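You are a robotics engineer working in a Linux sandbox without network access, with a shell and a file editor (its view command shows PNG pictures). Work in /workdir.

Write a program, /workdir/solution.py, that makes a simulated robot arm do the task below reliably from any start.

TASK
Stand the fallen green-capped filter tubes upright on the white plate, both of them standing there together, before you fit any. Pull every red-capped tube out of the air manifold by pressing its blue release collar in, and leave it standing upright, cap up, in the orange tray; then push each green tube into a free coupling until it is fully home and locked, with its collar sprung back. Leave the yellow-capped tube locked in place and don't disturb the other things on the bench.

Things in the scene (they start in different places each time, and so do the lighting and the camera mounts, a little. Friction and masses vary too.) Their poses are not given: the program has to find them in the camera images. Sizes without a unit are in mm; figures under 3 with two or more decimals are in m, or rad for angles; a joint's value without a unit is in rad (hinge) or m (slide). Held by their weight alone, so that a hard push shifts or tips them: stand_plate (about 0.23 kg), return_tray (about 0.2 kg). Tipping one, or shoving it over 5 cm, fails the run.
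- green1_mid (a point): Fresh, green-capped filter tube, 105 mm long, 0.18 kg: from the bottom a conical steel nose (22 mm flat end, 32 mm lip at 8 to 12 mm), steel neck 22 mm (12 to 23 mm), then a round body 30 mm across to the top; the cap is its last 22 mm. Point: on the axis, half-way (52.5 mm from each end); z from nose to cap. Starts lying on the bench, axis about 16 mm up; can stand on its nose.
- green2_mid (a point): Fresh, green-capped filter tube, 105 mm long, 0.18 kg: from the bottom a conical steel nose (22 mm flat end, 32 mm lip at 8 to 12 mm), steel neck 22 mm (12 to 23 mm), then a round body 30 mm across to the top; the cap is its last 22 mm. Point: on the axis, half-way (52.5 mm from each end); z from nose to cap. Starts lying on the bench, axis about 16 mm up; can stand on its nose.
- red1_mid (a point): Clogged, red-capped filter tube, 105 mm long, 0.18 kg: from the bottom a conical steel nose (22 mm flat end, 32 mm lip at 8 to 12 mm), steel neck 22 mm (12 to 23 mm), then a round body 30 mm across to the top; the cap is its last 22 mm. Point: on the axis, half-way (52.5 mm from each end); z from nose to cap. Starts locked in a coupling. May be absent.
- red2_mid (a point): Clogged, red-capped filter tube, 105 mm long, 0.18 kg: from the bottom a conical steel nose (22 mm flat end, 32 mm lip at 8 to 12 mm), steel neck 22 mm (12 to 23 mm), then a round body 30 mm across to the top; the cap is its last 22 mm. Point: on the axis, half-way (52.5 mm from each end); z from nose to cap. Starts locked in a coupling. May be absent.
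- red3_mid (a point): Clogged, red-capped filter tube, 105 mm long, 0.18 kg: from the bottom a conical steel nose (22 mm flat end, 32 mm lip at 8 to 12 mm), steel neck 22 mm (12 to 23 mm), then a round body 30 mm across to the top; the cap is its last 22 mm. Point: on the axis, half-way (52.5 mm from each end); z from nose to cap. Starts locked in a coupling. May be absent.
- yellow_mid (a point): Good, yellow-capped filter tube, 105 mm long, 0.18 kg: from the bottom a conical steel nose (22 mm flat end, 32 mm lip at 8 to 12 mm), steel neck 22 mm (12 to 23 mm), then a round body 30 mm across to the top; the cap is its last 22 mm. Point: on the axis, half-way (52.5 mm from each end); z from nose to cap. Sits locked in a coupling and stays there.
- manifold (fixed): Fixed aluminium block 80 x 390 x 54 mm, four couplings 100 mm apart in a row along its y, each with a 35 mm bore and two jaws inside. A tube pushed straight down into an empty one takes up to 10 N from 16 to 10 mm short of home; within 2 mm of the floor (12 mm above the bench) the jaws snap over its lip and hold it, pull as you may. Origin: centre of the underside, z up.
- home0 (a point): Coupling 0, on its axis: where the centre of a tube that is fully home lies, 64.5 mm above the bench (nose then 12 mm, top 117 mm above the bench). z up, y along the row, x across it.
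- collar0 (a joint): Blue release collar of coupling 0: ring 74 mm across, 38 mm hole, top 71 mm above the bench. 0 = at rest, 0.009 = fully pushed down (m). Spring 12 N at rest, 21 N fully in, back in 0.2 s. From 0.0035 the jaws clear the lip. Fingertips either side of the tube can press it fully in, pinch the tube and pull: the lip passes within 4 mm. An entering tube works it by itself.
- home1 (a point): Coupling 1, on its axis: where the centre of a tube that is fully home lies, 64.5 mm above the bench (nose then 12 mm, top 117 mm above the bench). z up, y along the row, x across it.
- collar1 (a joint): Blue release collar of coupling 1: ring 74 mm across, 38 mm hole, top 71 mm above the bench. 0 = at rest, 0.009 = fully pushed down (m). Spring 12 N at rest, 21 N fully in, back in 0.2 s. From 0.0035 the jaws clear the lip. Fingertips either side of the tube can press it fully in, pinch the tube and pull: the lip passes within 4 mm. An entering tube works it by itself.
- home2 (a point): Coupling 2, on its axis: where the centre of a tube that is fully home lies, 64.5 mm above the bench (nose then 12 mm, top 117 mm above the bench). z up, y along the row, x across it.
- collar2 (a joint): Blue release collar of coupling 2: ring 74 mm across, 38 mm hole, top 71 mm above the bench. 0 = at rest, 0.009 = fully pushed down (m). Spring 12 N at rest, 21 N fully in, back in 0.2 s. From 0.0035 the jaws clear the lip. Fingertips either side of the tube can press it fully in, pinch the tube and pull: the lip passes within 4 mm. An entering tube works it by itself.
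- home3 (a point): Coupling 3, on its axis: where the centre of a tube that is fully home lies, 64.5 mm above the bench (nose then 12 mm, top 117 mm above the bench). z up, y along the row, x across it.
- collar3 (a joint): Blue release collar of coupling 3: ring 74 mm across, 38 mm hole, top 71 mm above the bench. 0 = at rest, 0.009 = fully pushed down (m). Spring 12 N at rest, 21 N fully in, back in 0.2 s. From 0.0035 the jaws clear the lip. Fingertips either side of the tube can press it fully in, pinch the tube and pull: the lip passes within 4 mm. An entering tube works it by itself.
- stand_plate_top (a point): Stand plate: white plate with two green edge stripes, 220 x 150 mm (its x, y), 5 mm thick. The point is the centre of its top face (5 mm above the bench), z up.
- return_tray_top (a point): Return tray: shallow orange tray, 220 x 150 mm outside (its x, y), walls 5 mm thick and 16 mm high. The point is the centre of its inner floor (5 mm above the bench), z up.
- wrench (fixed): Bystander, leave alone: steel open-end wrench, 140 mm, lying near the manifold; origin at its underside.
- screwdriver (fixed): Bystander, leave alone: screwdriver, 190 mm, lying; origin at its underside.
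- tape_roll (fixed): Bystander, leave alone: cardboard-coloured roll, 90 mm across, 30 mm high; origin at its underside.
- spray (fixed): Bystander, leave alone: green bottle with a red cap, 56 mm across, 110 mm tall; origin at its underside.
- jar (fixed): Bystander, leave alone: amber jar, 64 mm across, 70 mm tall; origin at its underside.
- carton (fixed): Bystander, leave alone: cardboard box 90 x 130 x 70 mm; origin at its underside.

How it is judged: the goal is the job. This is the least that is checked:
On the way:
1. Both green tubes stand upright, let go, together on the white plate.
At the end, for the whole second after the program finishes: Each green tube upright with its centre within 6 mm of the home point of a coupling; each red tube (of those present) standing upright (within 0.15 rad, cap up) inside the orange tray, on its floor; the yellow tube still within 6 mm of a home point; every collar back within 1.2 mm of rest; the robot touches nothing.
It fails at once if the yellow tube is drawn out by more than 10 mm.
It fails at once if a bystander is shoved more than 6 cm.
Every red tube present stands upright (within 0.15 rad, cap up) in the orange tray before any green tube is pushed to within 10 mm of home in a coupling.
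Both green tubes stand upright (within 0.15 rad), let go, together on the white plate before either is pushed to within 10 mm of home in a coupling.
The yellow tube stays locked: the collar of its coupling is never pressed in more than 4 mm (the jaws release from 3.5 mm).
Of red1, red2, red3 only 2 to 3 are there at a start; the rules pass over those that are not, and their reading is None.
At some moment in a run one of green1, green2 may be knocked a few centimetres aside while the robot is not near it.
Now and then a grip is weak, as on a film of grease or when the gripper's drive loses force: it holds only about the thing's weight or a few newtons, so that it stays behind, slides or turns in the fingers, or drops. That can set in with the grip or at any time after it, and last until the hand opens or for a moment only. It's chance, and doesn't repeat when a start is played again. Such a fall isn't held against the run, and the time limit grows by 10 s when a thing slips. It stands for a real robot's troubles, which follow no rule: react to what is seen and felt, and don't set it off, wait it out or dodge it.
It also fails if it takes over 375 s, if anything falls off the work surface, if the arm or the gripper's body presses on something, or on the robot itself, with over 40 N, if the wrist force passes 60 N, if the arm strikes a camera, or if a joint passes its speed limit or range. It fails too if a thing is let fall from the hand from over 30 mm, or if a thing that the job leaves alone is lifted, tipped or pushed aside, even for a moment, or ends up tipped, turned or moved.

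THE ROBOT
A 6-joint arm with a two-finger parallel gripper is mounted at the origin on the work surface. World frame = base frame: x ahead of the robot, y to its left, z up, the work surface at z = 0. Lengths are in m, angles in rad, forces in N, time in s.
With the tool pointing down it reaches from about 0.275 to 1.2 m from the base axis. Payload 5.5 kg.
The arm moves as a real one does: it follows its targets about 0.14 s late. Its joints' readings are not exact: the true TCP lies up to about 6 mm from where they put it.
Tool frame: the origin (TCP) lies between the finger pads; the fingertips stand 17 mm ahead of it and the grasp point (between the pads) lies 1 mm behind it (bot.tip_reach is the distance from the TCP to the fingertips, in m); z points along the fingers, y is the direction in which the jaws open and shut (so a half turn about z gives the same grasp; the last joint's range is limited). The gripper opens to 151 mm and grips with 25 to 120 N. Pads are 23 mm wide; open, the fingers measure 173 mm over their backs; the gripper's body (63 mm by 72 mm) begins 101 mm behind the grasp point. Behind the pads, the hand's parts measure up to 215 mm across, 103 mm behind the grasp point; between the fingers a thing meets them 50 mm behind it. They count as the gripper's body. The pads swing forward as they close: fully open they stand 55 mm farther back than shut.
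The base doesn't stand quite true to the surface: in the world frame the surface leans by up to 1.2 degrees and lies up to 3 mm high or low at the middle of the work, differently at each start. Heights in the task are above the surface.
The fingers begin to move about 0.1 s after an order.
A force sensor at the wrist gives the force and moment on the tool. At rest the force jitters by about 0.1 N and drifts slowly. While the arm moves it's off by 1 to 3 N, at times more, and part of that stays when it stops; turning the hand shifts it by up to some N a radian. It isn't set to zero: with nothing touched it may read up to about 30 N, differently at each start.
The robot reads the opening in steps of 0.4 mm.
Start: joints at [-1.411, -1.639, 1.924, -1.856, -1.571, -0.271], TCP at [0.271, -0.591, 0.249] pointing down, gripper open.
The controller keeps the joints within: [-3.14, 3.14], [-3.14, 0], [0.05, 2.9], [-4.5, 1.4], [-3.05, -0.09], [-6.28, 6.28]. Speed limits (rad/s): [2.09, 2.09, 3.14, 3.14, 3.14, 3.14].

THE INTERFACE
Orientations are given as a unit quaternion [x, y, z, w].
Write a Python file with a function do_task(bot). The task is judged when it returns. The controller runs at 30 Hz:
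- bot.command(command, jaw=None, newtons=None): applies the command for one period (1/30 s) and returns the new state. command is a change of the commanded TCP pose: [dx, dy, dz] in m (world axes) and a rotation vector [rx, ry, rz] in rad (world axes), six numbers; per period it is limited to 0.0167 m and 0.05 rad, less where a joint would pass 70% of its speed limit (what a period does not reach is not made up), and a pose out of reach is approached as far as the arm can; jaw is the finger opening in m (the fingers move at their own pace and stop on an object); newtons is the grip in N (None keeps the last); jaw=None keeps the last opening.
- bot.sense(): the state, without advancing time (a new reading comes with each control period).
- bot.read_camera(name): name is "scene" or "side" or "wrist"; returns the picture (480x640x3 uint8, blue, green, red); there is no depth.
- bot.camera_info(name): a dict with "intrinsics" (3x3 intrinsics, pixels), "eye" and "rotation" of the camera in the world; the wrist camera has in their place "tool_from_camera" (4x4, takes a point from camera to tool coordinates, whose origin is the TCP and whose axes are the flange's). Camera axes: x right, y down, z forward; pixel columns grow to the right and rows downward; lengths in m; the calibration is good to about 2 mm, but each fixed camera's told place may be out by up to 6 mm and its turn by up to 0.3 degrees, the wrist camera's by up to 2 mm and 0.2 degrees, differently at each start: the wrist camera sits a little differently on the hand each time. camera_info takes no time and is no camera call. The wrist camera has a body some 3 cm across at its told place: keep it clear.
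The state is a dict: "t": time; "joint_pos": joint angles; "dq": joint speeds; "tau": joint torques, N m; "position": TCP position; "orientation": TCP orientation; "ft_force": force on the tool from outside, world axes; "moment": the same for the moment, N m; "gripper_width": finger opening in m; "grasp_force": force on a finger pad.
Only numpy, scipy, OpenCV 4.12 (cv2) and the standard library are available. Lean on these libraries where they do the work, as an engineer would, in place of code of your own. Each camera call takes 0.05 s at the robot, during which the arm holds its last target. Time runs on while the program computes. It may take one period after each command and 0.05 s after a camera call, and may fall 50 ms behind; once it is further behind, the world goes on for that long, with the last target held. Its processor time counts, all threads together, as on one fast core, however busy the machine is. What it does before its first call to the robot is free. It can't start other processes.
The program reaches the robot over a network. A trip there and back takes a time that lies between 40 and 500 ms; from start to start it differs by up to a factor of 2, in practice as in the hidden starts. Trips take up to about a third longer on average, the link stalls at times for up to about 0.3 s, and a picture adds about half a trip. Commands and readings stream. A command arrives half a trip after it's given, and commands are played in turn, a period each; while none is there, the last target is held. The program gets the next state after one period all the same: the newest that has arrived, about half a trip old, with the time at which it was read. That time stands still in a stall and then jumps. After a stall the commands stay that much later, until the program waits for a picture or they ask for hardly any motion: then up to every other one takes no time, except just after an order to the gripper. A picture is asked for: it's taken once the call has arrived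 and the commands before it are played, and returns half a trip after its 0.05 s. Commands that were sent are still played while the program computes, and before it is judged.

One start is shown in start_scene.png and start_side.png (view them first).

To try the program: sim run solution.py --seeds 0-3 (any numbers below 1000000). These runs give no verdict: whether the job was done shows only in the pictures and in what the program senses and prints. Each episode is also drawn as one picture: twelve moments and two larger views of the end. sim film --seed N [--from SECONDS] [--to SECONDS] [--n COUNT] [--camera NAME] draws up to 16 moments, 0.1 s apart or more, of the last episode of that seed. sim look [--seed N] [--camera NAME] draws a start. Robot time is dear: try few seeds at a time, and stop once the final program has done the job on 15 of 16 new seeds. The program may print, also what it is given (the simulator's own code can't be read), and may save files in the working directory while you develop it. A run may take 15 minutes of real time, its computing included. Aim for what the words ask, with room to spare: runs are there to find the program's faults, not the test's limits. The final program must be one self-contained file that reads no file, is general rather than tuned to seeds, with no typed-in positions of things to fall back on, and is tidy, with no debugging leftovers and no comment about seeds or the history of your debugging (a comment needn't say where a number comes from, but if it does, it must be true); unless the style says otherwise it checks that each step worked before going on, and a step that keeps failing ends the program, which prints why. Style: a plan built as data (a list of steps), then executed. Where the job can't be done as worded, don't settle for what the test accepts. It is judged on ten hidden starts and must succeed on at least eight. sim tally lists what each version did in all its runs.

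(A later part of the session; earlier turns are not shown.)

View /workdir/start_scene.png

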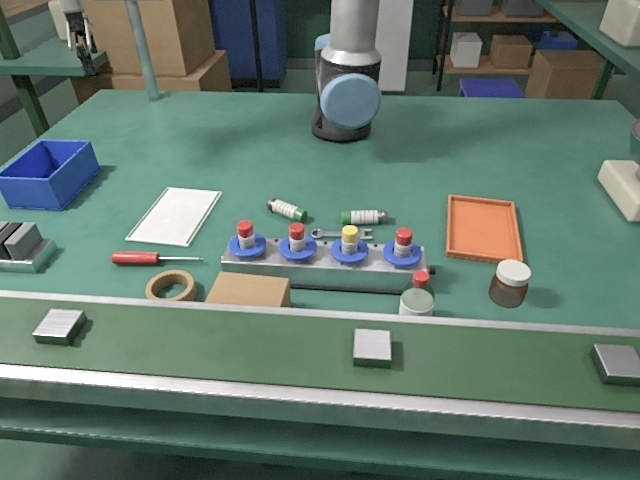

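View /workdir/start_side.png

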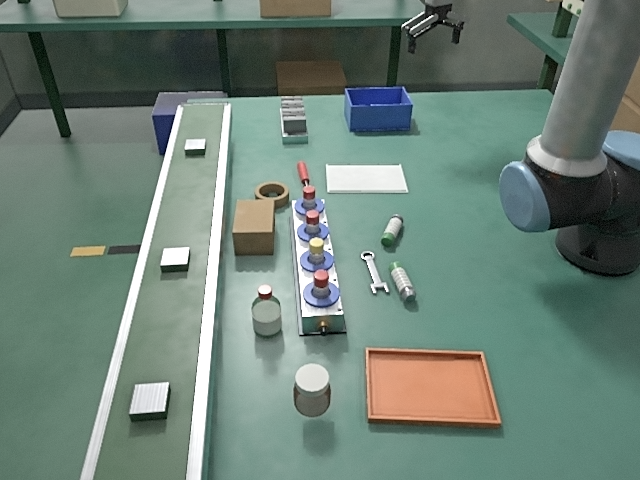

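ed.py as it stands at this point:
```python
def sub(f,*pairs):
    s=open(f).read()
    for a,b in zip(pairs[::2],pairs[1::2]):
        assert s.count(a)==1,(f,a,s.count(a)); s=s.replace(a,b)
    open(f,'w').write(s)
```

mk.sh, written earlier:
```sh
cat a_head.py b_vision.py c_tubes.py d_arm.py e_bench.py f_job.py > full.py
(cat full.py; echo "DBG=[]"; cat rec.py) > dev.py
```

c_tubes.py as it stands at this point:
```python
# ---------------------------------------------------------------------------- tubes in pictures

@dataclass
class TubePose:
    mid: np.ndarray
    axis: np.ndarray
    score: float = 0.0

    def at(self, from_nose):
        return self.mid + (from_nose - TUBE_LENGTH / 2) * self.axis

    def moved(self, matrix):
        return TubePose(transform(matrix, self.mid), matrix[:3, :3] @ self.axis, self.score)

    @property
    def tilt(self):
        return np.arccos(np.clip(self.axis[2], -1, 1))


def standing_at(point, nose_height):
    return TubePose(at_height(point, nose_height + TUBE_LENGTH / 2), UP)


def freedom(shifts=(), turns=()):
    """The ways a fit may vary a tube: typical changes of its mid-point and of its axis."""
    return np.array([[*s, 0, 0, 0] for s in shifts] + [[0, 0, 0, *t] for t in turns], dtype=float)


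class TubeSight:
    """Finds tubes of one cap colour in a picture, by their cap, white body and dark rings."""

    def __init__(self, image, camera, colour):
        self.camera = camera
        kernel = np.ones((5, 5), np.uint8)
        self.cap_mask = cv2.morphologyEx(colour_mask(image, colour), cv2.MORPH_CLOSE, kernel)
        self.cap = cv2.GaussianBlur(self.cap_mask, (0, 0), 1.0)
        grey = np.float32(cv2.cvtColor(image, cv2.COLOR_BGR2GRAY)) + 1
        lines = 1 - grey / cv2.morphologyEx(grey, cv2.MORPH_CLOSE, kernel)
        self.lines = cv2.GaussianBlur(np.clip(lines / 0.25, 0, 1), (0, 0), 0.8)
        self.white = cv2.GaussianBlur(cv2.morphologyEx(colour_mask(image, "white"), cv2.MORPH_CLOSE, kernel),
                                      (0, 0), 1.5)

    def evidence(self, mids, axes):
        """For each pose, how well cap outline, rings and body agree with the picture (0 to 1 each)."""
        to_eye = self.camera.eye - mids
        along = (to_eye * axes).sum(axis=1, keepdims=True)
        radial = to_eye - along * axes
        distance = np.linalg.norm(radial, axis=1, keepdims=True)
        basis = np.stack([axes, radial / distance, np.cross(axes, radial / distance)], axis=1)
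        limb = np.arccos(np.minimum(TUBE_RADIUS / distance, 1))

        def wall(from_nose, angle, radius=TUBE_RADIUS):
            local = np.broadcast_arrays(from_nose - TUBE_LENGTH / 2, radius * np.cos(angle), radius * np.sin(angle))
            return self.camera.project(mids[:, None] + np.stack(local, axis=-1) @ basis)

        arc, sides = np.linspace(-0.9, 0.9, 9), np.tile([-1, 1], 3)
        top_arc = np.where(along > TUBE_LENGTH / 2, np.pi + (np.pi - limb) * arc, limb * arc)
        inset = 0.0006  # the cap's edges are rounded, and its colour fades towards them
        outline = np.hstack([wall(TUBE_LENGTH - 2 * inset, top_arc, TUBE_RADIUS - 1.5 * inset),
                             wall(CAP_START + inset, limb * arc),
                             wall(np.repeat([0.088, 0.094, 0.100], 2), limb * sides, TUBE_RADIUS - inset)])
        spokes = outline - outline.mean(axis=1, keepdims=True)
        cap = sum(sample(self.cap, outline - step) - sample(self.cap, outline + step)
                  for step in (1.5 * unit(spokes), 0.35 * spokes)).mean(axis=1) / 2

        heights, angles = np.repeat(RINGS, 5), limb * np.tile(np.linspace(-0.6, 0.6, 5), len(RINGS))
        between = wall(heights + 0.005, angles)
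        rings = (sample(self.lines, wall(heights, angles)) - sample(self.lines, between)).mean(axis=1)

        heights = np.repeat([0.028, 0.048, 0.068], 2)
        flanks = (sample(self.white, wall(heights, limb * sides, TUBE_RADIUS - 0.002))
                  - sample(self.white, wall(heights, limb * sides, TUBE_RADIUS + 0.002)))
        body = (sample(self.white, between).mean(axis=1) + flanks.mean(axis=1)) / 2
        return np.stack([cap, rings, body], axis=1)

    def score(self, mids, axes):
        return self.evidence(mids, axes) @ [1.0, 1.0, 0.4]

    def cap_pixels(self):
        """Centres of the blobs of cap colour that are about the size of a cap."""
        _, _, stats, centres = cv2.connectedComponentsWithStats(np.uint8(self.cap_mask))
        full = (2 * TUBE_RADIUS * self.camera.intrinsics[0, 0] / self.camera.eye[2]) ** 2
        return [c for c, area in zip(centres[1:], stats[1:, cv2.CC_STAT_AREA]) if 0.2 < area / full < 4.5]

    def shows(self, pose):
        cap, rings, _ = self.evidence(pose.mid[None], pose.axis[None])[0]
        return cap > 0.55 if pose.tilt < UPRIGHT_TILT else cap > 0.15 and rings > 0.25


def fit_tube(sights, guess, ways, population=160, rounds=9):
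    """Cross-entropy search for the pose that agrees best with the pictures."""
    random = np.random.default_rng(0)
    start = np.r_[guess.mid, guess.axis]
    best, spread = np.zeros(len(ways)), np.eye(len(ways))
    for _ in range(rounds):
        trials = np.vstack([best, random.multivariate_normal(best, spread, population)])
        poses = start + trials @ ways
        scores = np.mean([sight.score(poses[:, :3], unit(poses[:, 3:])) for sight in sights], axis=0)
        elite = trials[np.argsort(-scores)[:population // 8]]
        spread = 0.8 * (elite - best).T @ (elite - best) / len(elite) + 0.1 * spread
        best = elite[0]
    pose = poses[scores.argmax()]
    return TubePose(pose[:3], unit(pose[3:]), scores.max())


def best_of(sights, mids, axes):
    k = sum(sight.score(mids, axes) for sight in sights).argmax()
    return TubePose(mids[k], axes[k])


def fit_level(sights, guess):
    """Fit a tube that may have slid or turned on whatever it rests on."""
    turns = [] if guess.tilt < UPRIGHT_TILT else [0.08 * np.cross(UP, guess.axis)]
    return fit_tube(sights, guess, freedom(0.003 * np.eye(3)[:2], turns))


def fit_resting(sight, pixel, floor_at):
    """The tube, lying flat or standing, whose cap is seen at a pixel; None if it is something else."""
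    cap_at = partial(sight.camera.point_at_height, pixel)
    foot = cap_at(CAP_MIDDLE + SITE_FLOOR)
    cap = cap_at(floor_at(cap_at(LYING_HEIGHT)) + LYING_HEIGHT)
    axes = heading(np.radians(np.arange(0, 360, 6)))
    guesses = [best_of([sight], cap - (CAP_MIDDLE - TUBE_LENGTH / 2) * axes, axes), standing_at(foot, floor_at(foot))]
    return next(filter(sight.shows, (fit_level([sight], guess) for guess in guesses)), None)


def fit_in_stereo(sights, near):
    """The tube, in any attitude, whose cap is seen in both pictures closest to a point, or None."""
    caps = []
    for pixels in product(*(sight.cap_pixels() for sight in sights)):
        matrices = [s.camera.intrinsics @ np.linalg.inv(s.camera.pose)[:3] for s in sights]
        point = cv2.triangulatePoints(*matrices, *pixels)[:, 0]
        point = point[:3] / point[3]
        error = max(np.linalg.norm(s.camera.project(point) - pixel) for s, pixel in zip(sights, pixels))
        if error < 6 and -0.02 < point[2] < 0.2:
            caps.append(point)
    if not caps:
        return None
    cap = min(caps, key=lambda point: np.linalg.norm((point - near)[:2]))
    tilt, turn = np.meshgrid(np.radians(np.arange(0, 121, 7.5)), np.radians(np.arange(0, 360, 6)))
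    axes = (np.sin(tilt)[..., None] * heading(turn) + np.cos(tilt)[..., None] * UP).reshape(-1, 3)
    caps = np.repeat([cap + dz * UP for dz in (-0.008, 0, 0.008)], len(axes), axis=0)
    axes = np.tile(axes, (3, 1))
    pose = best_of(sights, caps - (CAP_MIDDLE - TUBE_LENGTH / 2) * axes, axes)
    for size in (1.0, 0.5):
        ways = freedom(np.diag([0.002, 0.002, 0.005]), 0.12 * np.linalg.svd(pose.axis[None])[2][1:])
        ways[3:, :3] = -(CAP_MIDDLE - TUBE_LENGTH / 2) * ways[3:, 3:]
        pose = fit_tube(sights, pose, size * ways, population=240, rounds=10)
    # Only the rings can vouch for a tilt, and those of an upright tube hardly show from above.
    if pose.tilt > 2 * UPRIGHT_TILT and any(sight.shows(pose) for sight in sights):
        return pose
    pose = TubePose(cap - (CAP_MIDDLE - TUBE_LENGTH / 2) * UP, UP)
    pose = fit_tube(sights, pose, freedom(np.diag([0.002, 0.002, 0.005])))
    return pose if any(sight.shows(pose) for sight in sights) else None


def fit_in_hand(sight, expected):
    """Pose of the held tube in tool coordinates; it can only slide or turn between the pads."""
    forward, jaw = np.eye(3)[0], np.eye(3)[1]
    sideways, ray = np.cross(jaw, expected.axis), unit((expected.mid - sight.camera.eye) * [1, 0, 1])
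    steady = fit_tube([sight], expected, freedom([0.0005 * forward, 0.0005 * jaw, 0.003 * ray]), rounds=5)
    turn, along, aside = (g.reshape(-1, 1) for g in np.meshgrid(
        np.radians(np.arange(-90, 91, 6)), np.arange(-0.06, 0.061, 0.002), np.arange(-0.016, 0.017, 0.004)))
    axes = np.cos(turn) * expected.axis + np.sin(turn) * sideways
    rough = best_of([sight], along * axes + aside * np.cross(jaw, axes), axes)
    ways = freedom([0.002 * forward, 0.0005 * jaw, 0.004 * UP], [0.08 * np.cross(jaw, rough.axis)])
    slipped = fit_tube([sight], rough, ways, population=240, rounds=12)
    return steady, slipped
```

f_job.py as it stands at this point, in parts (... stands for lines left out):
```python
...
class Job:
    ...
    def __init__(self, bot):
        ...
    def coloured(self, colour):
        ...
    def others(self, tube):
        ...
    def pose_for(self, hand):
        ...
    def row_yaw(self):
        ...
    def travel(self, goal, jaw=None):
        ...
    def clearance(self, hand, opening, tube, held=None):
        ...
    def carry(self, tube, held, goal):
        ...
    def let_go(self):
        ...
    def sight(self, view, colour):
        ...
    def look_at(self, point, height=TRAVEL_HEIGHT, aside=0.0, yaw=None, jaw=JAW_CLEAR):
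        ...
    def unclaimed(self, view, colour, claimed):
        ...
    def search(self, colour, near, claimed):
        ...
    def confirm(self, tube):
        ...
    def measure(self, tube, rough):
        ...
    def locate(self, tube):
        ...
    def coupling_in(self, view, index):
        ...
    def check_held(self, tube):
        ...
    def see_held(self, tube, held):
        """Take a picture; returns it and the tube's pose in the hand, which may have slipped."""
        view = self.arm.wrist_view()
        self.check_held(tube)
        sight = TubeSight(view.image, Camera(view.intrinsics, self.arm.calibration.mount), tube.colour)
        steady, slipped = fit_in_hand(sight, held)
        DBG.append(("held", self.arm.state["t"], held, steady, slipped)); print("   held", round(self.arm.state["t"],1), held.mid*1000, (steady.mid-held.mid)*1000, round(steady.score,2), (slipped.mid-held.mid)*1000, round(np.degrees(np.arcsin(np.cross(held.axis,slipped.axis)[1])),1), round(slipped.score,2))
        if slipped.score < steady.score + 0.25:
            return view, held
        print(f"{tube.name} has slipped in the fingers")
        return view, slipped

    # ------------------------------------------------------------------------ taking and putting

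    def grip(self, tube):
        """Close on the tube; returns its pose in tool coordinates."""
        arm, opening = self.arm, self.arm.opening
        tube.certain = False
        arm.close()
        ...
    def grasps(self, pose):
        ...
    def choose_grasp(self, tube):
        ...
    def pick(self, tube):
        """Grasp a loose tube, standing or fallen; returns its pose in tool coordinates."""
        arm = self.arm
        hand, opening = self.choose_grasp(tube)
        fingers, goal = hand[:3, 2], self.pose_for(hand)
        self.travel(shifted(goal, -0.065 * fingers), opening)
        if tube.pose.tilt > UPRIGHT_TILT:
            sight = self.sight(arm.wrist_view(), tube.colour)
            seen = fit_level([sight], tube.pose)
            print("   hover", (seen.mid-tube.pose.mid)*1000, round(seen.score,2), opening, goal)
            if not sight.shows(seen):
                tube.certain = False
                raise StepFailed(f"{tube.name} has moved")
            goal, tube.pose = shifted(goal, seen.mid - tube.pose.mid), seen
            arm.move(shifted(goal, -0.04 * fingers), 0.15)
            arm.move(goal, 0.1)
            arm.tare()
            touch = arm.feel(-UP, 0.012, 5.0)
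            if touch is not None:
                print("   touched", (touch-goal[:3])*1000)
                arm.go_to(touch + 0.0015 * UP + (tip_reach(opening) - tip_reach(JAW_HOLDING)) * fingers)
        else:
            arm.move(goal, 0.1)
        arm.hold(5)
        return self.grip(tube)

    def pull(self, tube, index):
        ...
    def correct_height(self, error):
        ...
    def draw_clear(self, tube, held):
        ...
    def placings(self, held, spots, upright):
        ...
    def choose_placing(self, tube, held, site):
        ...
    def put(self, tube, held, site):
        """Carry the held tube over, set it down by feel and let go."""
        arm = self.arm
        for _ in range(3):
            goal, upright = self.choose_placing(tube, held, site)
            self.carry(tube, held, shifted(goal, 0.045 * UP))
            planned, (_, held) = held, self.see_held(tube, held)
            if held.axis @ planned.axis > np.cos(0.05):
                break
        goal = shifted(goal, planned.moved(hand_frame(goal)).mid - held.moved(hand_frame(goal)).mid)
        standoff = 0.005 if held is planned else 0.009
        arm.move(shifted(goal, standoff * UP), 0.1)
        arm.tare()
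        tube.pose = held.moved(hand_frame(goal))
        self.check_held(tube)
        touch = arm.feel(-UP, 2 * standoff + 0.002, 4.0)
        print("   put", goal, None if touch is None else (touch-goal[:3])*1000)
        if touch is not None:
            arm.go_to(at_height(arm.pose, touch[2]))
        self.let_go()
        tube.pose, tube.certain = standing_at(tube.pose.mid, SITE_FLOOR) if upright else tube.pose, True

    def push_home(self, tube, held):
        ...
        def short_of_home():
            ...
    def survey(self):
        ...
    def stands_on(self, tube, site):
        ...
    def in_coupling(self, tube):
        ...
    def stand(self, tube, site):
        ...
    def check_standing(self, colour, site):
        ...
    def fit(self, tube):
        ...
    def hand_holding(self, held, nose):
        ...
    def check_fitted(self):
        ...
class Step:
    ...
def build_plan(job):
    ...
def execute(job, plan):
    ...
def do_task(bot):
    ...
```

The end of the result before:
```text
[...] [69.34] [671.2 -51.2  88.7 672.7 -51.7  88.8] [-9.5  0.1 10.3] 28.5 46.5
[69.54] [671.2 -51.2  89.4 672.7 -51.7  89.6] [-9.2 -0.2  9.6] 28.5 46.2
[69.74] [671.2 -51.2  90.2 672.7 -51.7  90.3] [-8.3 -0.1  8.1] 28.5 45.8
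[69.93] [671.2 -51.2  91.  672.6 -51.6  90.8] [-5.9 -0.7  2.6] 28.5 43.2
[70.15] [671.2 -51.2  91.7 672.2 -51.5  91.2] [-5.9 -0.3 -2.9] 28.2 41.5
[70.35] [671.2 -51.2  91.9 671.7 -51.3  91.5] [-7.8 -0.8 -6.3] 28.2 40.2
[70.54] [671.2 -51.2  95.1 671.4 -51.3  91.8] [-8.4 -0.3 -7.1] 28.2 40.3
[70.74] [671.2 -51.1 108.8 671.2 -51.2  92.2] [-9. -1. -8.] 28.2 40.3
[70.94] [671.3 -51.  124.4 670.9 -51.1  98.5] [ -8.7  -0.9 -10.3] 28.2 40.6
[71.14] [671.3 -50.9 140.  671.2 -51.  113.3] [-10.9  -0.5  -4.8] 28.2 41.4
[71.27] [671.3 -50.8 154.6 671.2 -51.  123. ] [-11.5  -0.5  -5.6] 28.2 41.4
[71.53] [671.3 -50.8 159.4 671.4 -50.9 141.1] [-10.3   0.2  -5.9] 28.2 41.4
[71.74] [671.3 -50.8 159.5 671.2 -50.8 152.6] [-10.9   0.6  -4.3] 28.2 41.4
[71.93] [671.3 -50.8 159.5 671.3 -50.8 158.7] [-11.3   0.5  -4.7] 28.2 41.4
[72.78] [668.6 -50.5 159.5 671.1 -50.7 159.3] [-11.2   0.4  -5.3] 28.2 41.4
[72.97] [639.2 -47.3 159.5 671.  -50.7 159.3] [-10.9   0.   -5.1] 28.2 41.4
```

```bash
cd /workdir; python3 - <<'E'
from ed import sub
s=open('c_tubes.py').read()
s=s[:s.index("def fit_in_hand")]+'''def fit_in_hand(sight, expected):
    """Pose of the held tube in tool coordinates: `expected` itself, unless it has slid or turned."""
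    jaw = np.eye(3)[1]
    ray = unit((expected.mid - sight.camera.eye) * [1, 0, 1])
    crosswise = np.cross(jaw, ray)
    shifts = [0.001 * crosswise, 0.0005 * jaw, 0.003 * ray]
    slides = np.arange(-0.07, 0.07, 0.001)[:, None]
    slid = best_of([sight], expected.mid + slides * expected.axis, np.tile(expected.axis, (len(slides), 1)))
    slid = fit_tube([sight], slid, freedom(shifts), rounds=6)

    turn, along, aside = (g.reshape(-1, 1) for g in np.meshgrid(
        np.radians(np.arange(-90, 91, 6)), np.arange(-0.06, 0.061, 0.002), np.arange(-0.016, 0.017, 0.004)))
    axes = np.cos(turn) * expected.axis + np.sin(turn) * np.cross(jaw, expected.axis)
    turned = best_of([sight], along * axes + aside * np.cross(jaw, axes), axes)
    turned = fit_tube([sight], turned, freedom(shifts, [0.08 * np.cross(jaw, turned.axis)]), population=240, rounds=12)
    DBG.append(("held", 0, expected, slid, turned)); print("   held", expected.mid*1000, round((slid.mid-expected.mid)@crosswise*1000,1), round((slid.mid-expected.mid)@ray*1000,1), round(slid.score,2), (turned.mid-expected.mid)*1000, round(np.degrees(np.arcsin(np.cross(expected.axis,turned.axis)[1])),1), round(turned.score,2))
    if turned.score > slid.score + 0.08 and turned.axis @ expected.axis < np.cos(0.08):
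        return turned

    # A shift across the line of sight is seen far better than one along it.
    shift = (slid.mid - expected.mid) @ crosswise
    if abs(shift) < 0.0018:
        return expected
    if abs(expected.axis @ crosswise) < 0.25:
        return slid
    return TubePose(expected.mid + shift / (expected.axis @ crosswise) * expected.axis, expected.axis)


'''
open('c_tubes.py','w').write(s)
s=open('f_job.py').read()
i,j=s.index("        steady, slipped = fit_in_hand"),s.index("    # ------------------------------------------------------------------------ taking")
s=s[:i]+'''        seen = fit_in_hand(sight, held)
        DBG[-1] = ("held", self.arm.state["t"]) + DBG[-1][2:]
        if seen is not held:
            print(f"{tube.name} has shifted in the fingers")
        return view, seen

'''+s[j:]
open('f_job.py','w').write(s)
sub('f_job.py',"standoff = 0.005 if held is planned else 0.009","standoff = 0.008 if held is planned else 0.012",
"2 * standoff + 0.002, 4.0)","2 * standoff, 4.0, lead=0.0014)",
"""            arm.move(goal, 0.1)
        arm.hold(5)
""","""            arm.move(goal, 0.1)
            arm.tare()
""","""                arm.go_to(touch + 0.0015 * UP + (tip_reach(opening) - tip_reach(JAW_HOLDING)) * fingers)
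""","""                arm.go_to(touch + 0.0015 * UP + (tip_reach(opening) - tip_reach(JAW_HOLDING)) * fingers)
            arm.hold(5)
""")
E
sh mk.sh 4; time sim run dev.py --seeds 10-13 > o1.txt; cat o1.txt
```

```text
seed 10: ran (180.27 s, 3.28 s of it while the program computed)
  peaks (forces smoothed over 0.04 s; joint_speed as a share of its limit): {'wrist_N': 24.14, 'joint_speed': 0.51}
  printed:
    KEY 3838
       cal [-0.005   0.0038  1.      0.0065] [1.0582 0.2063 0.3612] {'manifold': array([ 0.6765, -0.0203,  1.4793]), 'plate': array([0.4964, 0.3542, 3.0469]), 'tray': array([ 0.5042, -0.3632,  2.9959])}
     16.1 s  done: survey the bench
       hover [-1.6298 -2.2731  0.    ] 1.55 0.05 [ 0.5584  0.1021  0.023  -0.7715  0.1473 -1.7594]
       touched [ 0.0959 -0.0296 -3.5057]
       held [-2.2293  0.     10.0362] -0.5 -14.0 1.17 [ 3.6692 -0.0011 -6.2875] 6.8 1.34
    green tube 1 has shifted in the fingers
       held [ 1.4399 -0.0011  3.7487] 0.1 0.2 1.3 [ 0.0777  0.1212 -0.119 ] -0.3 1.3
       put [ 0.4412  0.3574  0.061   0.8725 -0.2338 -1.8326] [-0.1076  0.033   1.8275]
     42.1 s  done: stand green tube 1 on the plate
       hover [-0.9806  0.6288  0.    ] 1.96 0.05 [ 0.4625 -0.1329  0.023   0.778   0.1076  1.7083]
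       touched [ 0.0172 -0.002  -4.8541]
       held [-1.1467 -0.      7.6407] 0.3 2.8 1.08 [-1.4624 -0.3055  6.9568] 4.4 1.12
       put [ 0.5543  0.3436  0.0621  0.6802  0.3927 -1.0472] [-0.0717 -0.0176  2.2973]
     66.4 s  done: stand green tube 2 on the plate
     68.0 s  done: check the plate
       coupling [ 0.2018 -0.6349  0.    ] [ 0.1401  0.1219 64.5   ]
       collar 1.5614552214902737
       pressed [-10.305    2.9676  18.6882]
       gripped [-5.5059  1.0927 21.7716] 42.64526781170313
       held [-1.0999 -0.     14.1943] -0.2 0.2 1.35 [-0.6541 -0.0801  1.3412] 0.3 1.35
       held [-1.0999 -0.     14.1943] -0.1 2.1 1.06 [-1.2039 -0.32    3.0604] 0.4 1.06
       put [ 0.441  -0.3538  0.0717 -0.     -0.      0.    ] [-0.0736  0.1205  0.7331]
     90.6 s  done: move red tube 1 to the tray
       coupling [-0.1413 -0.1007  0.    ] [ 0.1059 -0.1928 64.5   ]
       collar 0.2580773109747275
       pressed [-10.7045   1.4544  19.0217]
       gripped [-5.8238  2.4494 22.3236] 47.500417629832015
       held [-1.1059  0.     14.2035] -0.3 0.2 1.23 [-0.3485  0.1469 -0.0079] 0.1 1.23
       held [-1.1059  0.     14.2035] -0.4 -1.1 0.94 [-0.2726 -0.0287 -0.2362] 0.3 0.94
       put [ 0.5053 -0.3632  0.0717 -0.     -0.      0.    ] [-0.0938  0.1318  0.0737]
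    114.1 s  done: move red tube 2 to the tray
    115.5 s  done: check the tray
    120.3 s  done: check the plate
       held [-0.2103  0.     33.7848] -1.1 -4.1 1.24 [-0.0913 -0.0941 -2.5069] 0.7 1.25
       coupling [-0.4135  0.2985  0.    ]
       pushed -4.048522059239074 [0.6908 0.1294 0.0957] [-5.5646  0.4572 21.0258]
       tug [-1.2378  0.0209  2.4664] [ 1.8654  0.0471 -7.0873]
    145.4 s  done: fit green tube 1
       held [-0.2539  0.     33.7933] -0.8 -1.2 1.21 [-0.5831 -0.2821 -0.4275] 0.6 1.22
       coupling [ 0.1117 -0.1825  0.    ]
       pushed -3.822286429936882 [0.6822 0.0293 0.0959] [-5.5538  2.1141 21.024 ]
       tug [-1.2469  0.1303  2.4852] [ 1.916  -0.5621 -7.7762]
    169.9 s  done: fit green tube 2
    174.8 s  done: check the manifold
    178.2 s  done: check the tray
    the job is done
seed 11: ran (218.4 s, 4.54 s of it while the program computed)
  peaks (forces smoothed over 0.04 s; joint_speed as a share of its limit): {'wrist_N': 37.28, 'joint_speed': 0.49}
  printed:
    KEY 0265
       cal [ 0.0122 -0.0083  0.9999 -0.0084] [ 1.5189 -1.5451  0.5184] {'manifold': array([ 0.6557, -0.0027,  1.4491]), 'plate': array([ 0.4896, -0.3687,  3.027 ]), 'tray': array([ 0.5028,  0.3706, -0.0224])}
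     14.4 s  done: survey the bench
       hover [-0.2407 -0.2837  0.    ] 1.93 0.05 [ 0.4634  0.1353  0.023  -0.7342  0.279  -1.934 ]
       touched [ 0.0738 -0.0288 -4.3748]
       held [-1.5603  0.      7.9137] -1.5 1.8 1.34 [-2.2185 -0.6178  0.1669] -2.5 1.4
       put [ 0.4282 -0.3624  0.062  -0.     -0.7854 -3.1416] [ 0.0023  0.1043 -1.821 ]
     39.0 s  done: stand green tube 1 on the plate
       hover [ 0.1152 -0.408   0.    ] 1.95 0.05 [ 0.5257 -0.1534  0.0195  0.      0.      1.6771]
       touched [-0.0002  0.0019 -5.2172]
       held [ 2.6233 -0.      3.2484] 0.0 -0.2 1.66 [-4.3398 -1.1051  7.7368] -4.6 1.7
       put [ 0.4628  0.1301  0.0187  0.     -0.      1.5708] [-0.1232 -0.      0.7004]
     65.5 s  stand green tube 2 on the plate: green tube 2 does not stand on the plate yet
       hover [-1.1845  0.0053  0.    ] 1.96 0.05 [ 0.4625  0.1297  0.023   0.7854 -0.0039  1.5658]
       touched [ 0.0431  0.017  -5.7693]
     75.2 s  stand green tube 2 on the plate: green tube 2 is not in the hand
       hover [-0.9737 -0.1074  0.    ] 1.96 0.05 [ 0.462   0.1229  0.023   0.7854 -0.0021  1.5682]
       touched [ 0.0519  0.0175 -5.8319]
       held [-0.5615 -0.      6.8379] 0.5 2.4 1.24 [-1.7108 -0.8925  8.8636] 6.1 1.27
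       put [ 0.5442 -0.3698  0.0619 -0.7854  0.      1.5708] [-0.0728  0.0116  1.7271]
     99.0 s  done: stand green tube 2 on the plate
    100.6 s  done: check the plate
       coupling [ 0.6055 -0.3961  0.    ] [-0.0426  0.0984 64.5   ]
       collar 1.3807219945698168
       pressed [-9.55    4.0489 19.0524]
       gripped [-5.8884 -0.674  22.1737] 43.40858610152338
       held [ 1.1174  0.     14.2076] -0.3 -0.8 1.2 [-0.3784 -0.2183  0.5473] 0.6 1.2
       held [ 1.1174  0.     14.2076] -0.3 0.1 1.1 [-1.0197 -0.317   2.3655] 1.0 1.11
       put [0.5689 0.3692 0.0717 0.     0.     3.1416] [-0.155  -0.0348  1.5587]
    120.9 s  done: move red tube 1 to the tray
       coupling [-0.2183  0.3536  0.    ] [-0.1803  0.1341 64.5   ]
       collar 0.26839526009096726
       pressed [-10.6684   0.8246  19.1789]
       gripped [-6.1352  0.1886 22.7912] 48.740234992396836
       held [ 1.1544  0.     14.1542] -0.3 -0.2 1.27 [-0.8652 -0.327   1.9667] 1.0 1.28
       held [ 1.1544  0.     14.1542] -0.4 -1.5 1.17 [-0.0687 -0.1288 -0.7229] 0.5 1.18
       put [0.504  0.3706 0.0717 0.     0.     3.1416] [-0.1187 -0.0271  1.4045]
    140.5 s  done: move red tube 2 to the tray
       coupling [-0.708   0.7949  0.    ] [ 0.0269 -0.1631 64.5   ]
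       collar 0.27975786692614746
       pressed [-10.6367  -0.4944  18.813 ]
       gripped [-6.3929 -0.7972 22.4394] 47.153621787033444
       held [ 1.136  -0.     14.2058] -0.3 -1.2 1.27 [-0.336  -0.2428  0.3167] 0.6 1.28
       held [ 1.136  -0.     14.2058] -0.4 -1.3 1.16 [-0.1608 -0.1972 -0.2841] 0.5 1.17
       put [0.439  0.3721 0.0717 0.     0.     3.1416] [-0.1659 -0.0545  1.245 ]
    161.4 s  done: move red tube 3 to the tray
    163.8 s  done: check the tray
    168.5 s  done: check the plate
       held [ 0.1363  0.     33.8117] -0.4 -1.3 1.25 [-0.4616 -0.4791  0.6839] 0.8 1.26
       coupling [ 0.3695 -0.6265  0.    ]
       pushed -1.5941298007327263 [ 0.6386 -0.1524  0.098 ] [-4.956   4.3476 21.4824]
       tug [-1.0496  0.3523  2.4183] [ 1.1234 -0.9133 -7.8551]
    186.5 s  done: fit green tube 1
       held [ 0.1782  0.     33.8123] -0.6 -2.1 1.28 [-0.2964 -0.3449 -0.3765] 0.6 1.28
       coupling [-0.372   0.1447  0.    ]
       pushed -1.34933458174585 [0.6623 0.047  0.0983] [-5.494   1.5576 21.2266]
       tug [-1.2773  0.1416  2.4191] [ 1.3047 -0.1841 -7.3823]
    207.8 s  done: fit green tube 2
    212.4 s  done: check the manifold
    216.2 s  done: check the tray
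    the job is done
seed 12: ran (50.78 s, 4.29 s of it while the program computed)
  peaks (forces smoothed over 0.04 s; joint_speed as a share of its limit): {'wrist_N': 25.45, 'joint_speed': 0.43}
  printed:
    KEY 0402
       cal [ 0.0152 -0.0096  0.9998 -0.0039] [-0.2336 -0.5809 -0.0797] {'manifold': array([0.6587, 0.0244, 1.4848]), 'plate': array([ 0.5016, -0.3773,  0.0503]), 'tray': array([0.5048, 0.3564, 0.1074])}
     16.1 s  done: survey the bench
       hover [-0.9535 -2.8495  0.    ] 2.02 0.05 [0.4859 0.0861 0.023  0.7823 0.0697 1.6596]
       touched [ 0.0503  0.0107 -8.7031]
       held [ 1.5107 -0.      4.8416] 0.6 3.7 1.18 [-2.5679 -0.409  11.8137] 6.2 1.28
    green tube 1 has shifted in the fingers
       held [-1.0572 -0.409  16.6553] -0.0 -0.2 1.27 [ 0.023  -0.2393 -0.0005] 0.2 1.27
       put [ 0.5569 -0.3608  0.0671 -0.8944  0.      1.5708] [-0.0571 -0.0042 -3.3643]
     43.8 s  done: stand green tube 1 on the plate
     45.9 s  stand green tube 2 on the plate: there is no room to grasp green tube 2
     45.9 s  stand green tube 2 on the plate: there is no room to grasp green tube 2
     45.9 s  stand green tube 2 on the plate: there is no room to grasp green tube 2
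     45.9 s  stand green tube 2 on the plate: there is no room to grasp green tube 2
    giving up: 'stand green tube 2 on the plate' failed 4 times
seed 13: ran (207.97 s, 4.72 s of it while the program computed)
  peaks (forces smoothed over 0.04 s; joint_speed as a share of its limit): {'wrist_N': 24.58, 'joint_speed': 0.57}
  printed:
    KEY 4508
       cal [-0.0061  0.0012  1.      0.0078] [-0.0218 -1.9383 -0.0075] {'manifold': array([0.6742, 0.0186, 1.5048]), 'plate': array([0.5074, 0.3479, 0.0304]), 'tray': array([ 0.4975, -0.3492,  0.0108])}
     14.4 s  done: survey the bench
       hover [0.473  1.0834 0.    ] 1.95 0.05 [ 0.4864  0.1177  0.023  -0.7056  0.345   4.2577]
       touched [ 0.0559 -0.0274 -5.6157]
       held [-0.6928  0.      7.0552] -1.6 6.0 1.13 [-4.4664 -0.8421  9.1545] 4.2 1.19
       put [ 0.5597  0.3448  0.062   0.6802 -0.3927  4.1888] [-0.1265  0.004   0.9312]
     35.5 s  done: stand green tube 1 on the plate
       hover [ 0.2997 -1.056   0.    ] 1.95 0.05 [ 0.4856 -0.1286  0.023   0.7091  0.3378  2.0153]
       touched [ 0.0042 -0.0005 -7.4155]
       held [ 0.6378 -0.      5.8219] 0.3 2.0 1.25 [-0.4484 -0.0347  2.4849] 1.2 1.26
       put [ 0.4488  0.3462  0.0621 -0.     -0.7854  3.1416] [-0.0733 -0.0644  3.598 ]
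     59.0 s  done: stand green tube 2 on the plate
       hover [1.5502 3.2956 0.    ] 1.88 0.05 [ 0.577   0.4452  0.019   0.     -0.     -1.7673]
       touched [ 0.0209  0.0076 -3.5363]
       held [2.6656 0.     4.4745] -0.7 0.2 1.8 [-1.5892 -0.8587  1.5435] -1.0 1.81
       put [ 0.4859  0.1178  0.02    0.     -0.     -1.8326] [-0.1435 -0.0473 -2.7836]
     87.2 s  check the plate: green tube 1 does not stand on the plate yet
       hover [0.8339 1.2901 0.    ] 1.91 0.05 [ 0.484   0.1146  0.023  -0.758   0.2055 -1.8355]
       touched [ 0.072  -0.0309 -5.5946]
       held [-0.7217  0.      7.08  ] 0.3 0.8 1.22 [-1.3948 -1.2142  7.7073] 5.5 1.32
    green tube 1 has shifted in the fingers
       held [-2.1165 -1.2142 14.7874] 0.0 0.7 1.32 [-0.064  -0.2633  0.4552] 0.6 1.32
       put [ 0.5612  0.3368  0.0653  0.8811 -0.     -1.5708] [-0.108   0.0208 -2.5022]
    108.5 s  check the plate: green tube 1 had to be stood up again
    108.5 s  done: check the plate
       coupling [ 0.2752 -0.5445  0.    ] [ 0.1189  0.1776 64.5   ]
       collar -0.22557315004088918
       pressed [-10.3593   2.4861  19.0476]
       gripped [-5.9194  3.1125 22.6767] 45.53112246355795
       held [-1.0632 -0.     14.1601] -0.3 -0.3 1.12 [-0.3129 -0.0042 -0.1005] 0.2 1.12
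       held [-1.0632 -0.     14.1601] -0.3 0.1 0.96 [-1.0259 -0.4102  2.34  ] 0.9 0.98
       put [ 0.5636 -0.3485  0.0717  0.      0.      0.    ] [-0.1002  0.0938 -0.4728]
    129.1 s  done: move red tube 1 to the tray
       coupling [-0.2879 -0.0029  0.    ] [ 0.0035  0.3911 64.5   ]
       collar 0.4335334987130568
       pressed [-10.7227   0.7612  18.8653]
       gripped [-6.177   3.7046 22.6499] 45.466212389909515
       held [-1.0687  0.     14.1942] -0.5 -0.2 1.14 [-0.4929  0.0061 -0.0286] 0.1 1.15
       held [-1.0687  0.     14.1942] -0.5 -0.2 1.06 [-0.4054 -0.0663 -0.4121] 0.0 1.06
       put [ 0.4986 -0.3492  0.0717  0.      0.      0.    ] [-0.0824  0.1172 -0.8355]
    150.3 s  done: move red tube 2 to the tray
    150.3 s  done: check the tray
    154.9 s  done: check the plate
       held [-0.217   0.     33.7942] -0.6 -3.6 1.08 [ 0.1322 -0.359  -1.2734] 0.8 1.09
       coupling [-0.2197  0.0305  0.    ]
       pushed -3.339254981047351 [0.6782 0.0685 0.0963] [-5.5951  1.2917 21.3357]
       tug [-1.2907  0.0932  2.4849] [ 1.8251 -0.1542 -7.8014]
    175.7 s  done: fit green tube 1
       held [-0.2464  0.     33.7965] -0.5 -2.7 1.12 [ 0.0795 -0.3377 -0.8726] 0.8 1.14
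       coupling [ 0.4228 -0.354   0.    ]
       pushed -3.9667450426171915 [ 0.6723 -0.0317  0.0957] [-5.297   2.9484 21.2286]
       tug [-1.1878  0.2034  2.4757] [ 1.6676 -0.409  -7.6673]
    197.8 s  done: fit green tube 2
    202.1 s  done: check the manifold
    205.8 s  done: check the tray
    the job is done
seed 10 drawn, picture: /workdir/pics/film_12_10.png
seed 11 drawn, picture: /workdir/pics/film_12_11.png
seed 12 drawn, picture: /workdir/pics/film_12_12.png
seed 13 drawn, picture: /workdir/pics/film_12_13.png
4 run

real	3m49.097s
user	0m0.024s
sys	0m0.010s
```

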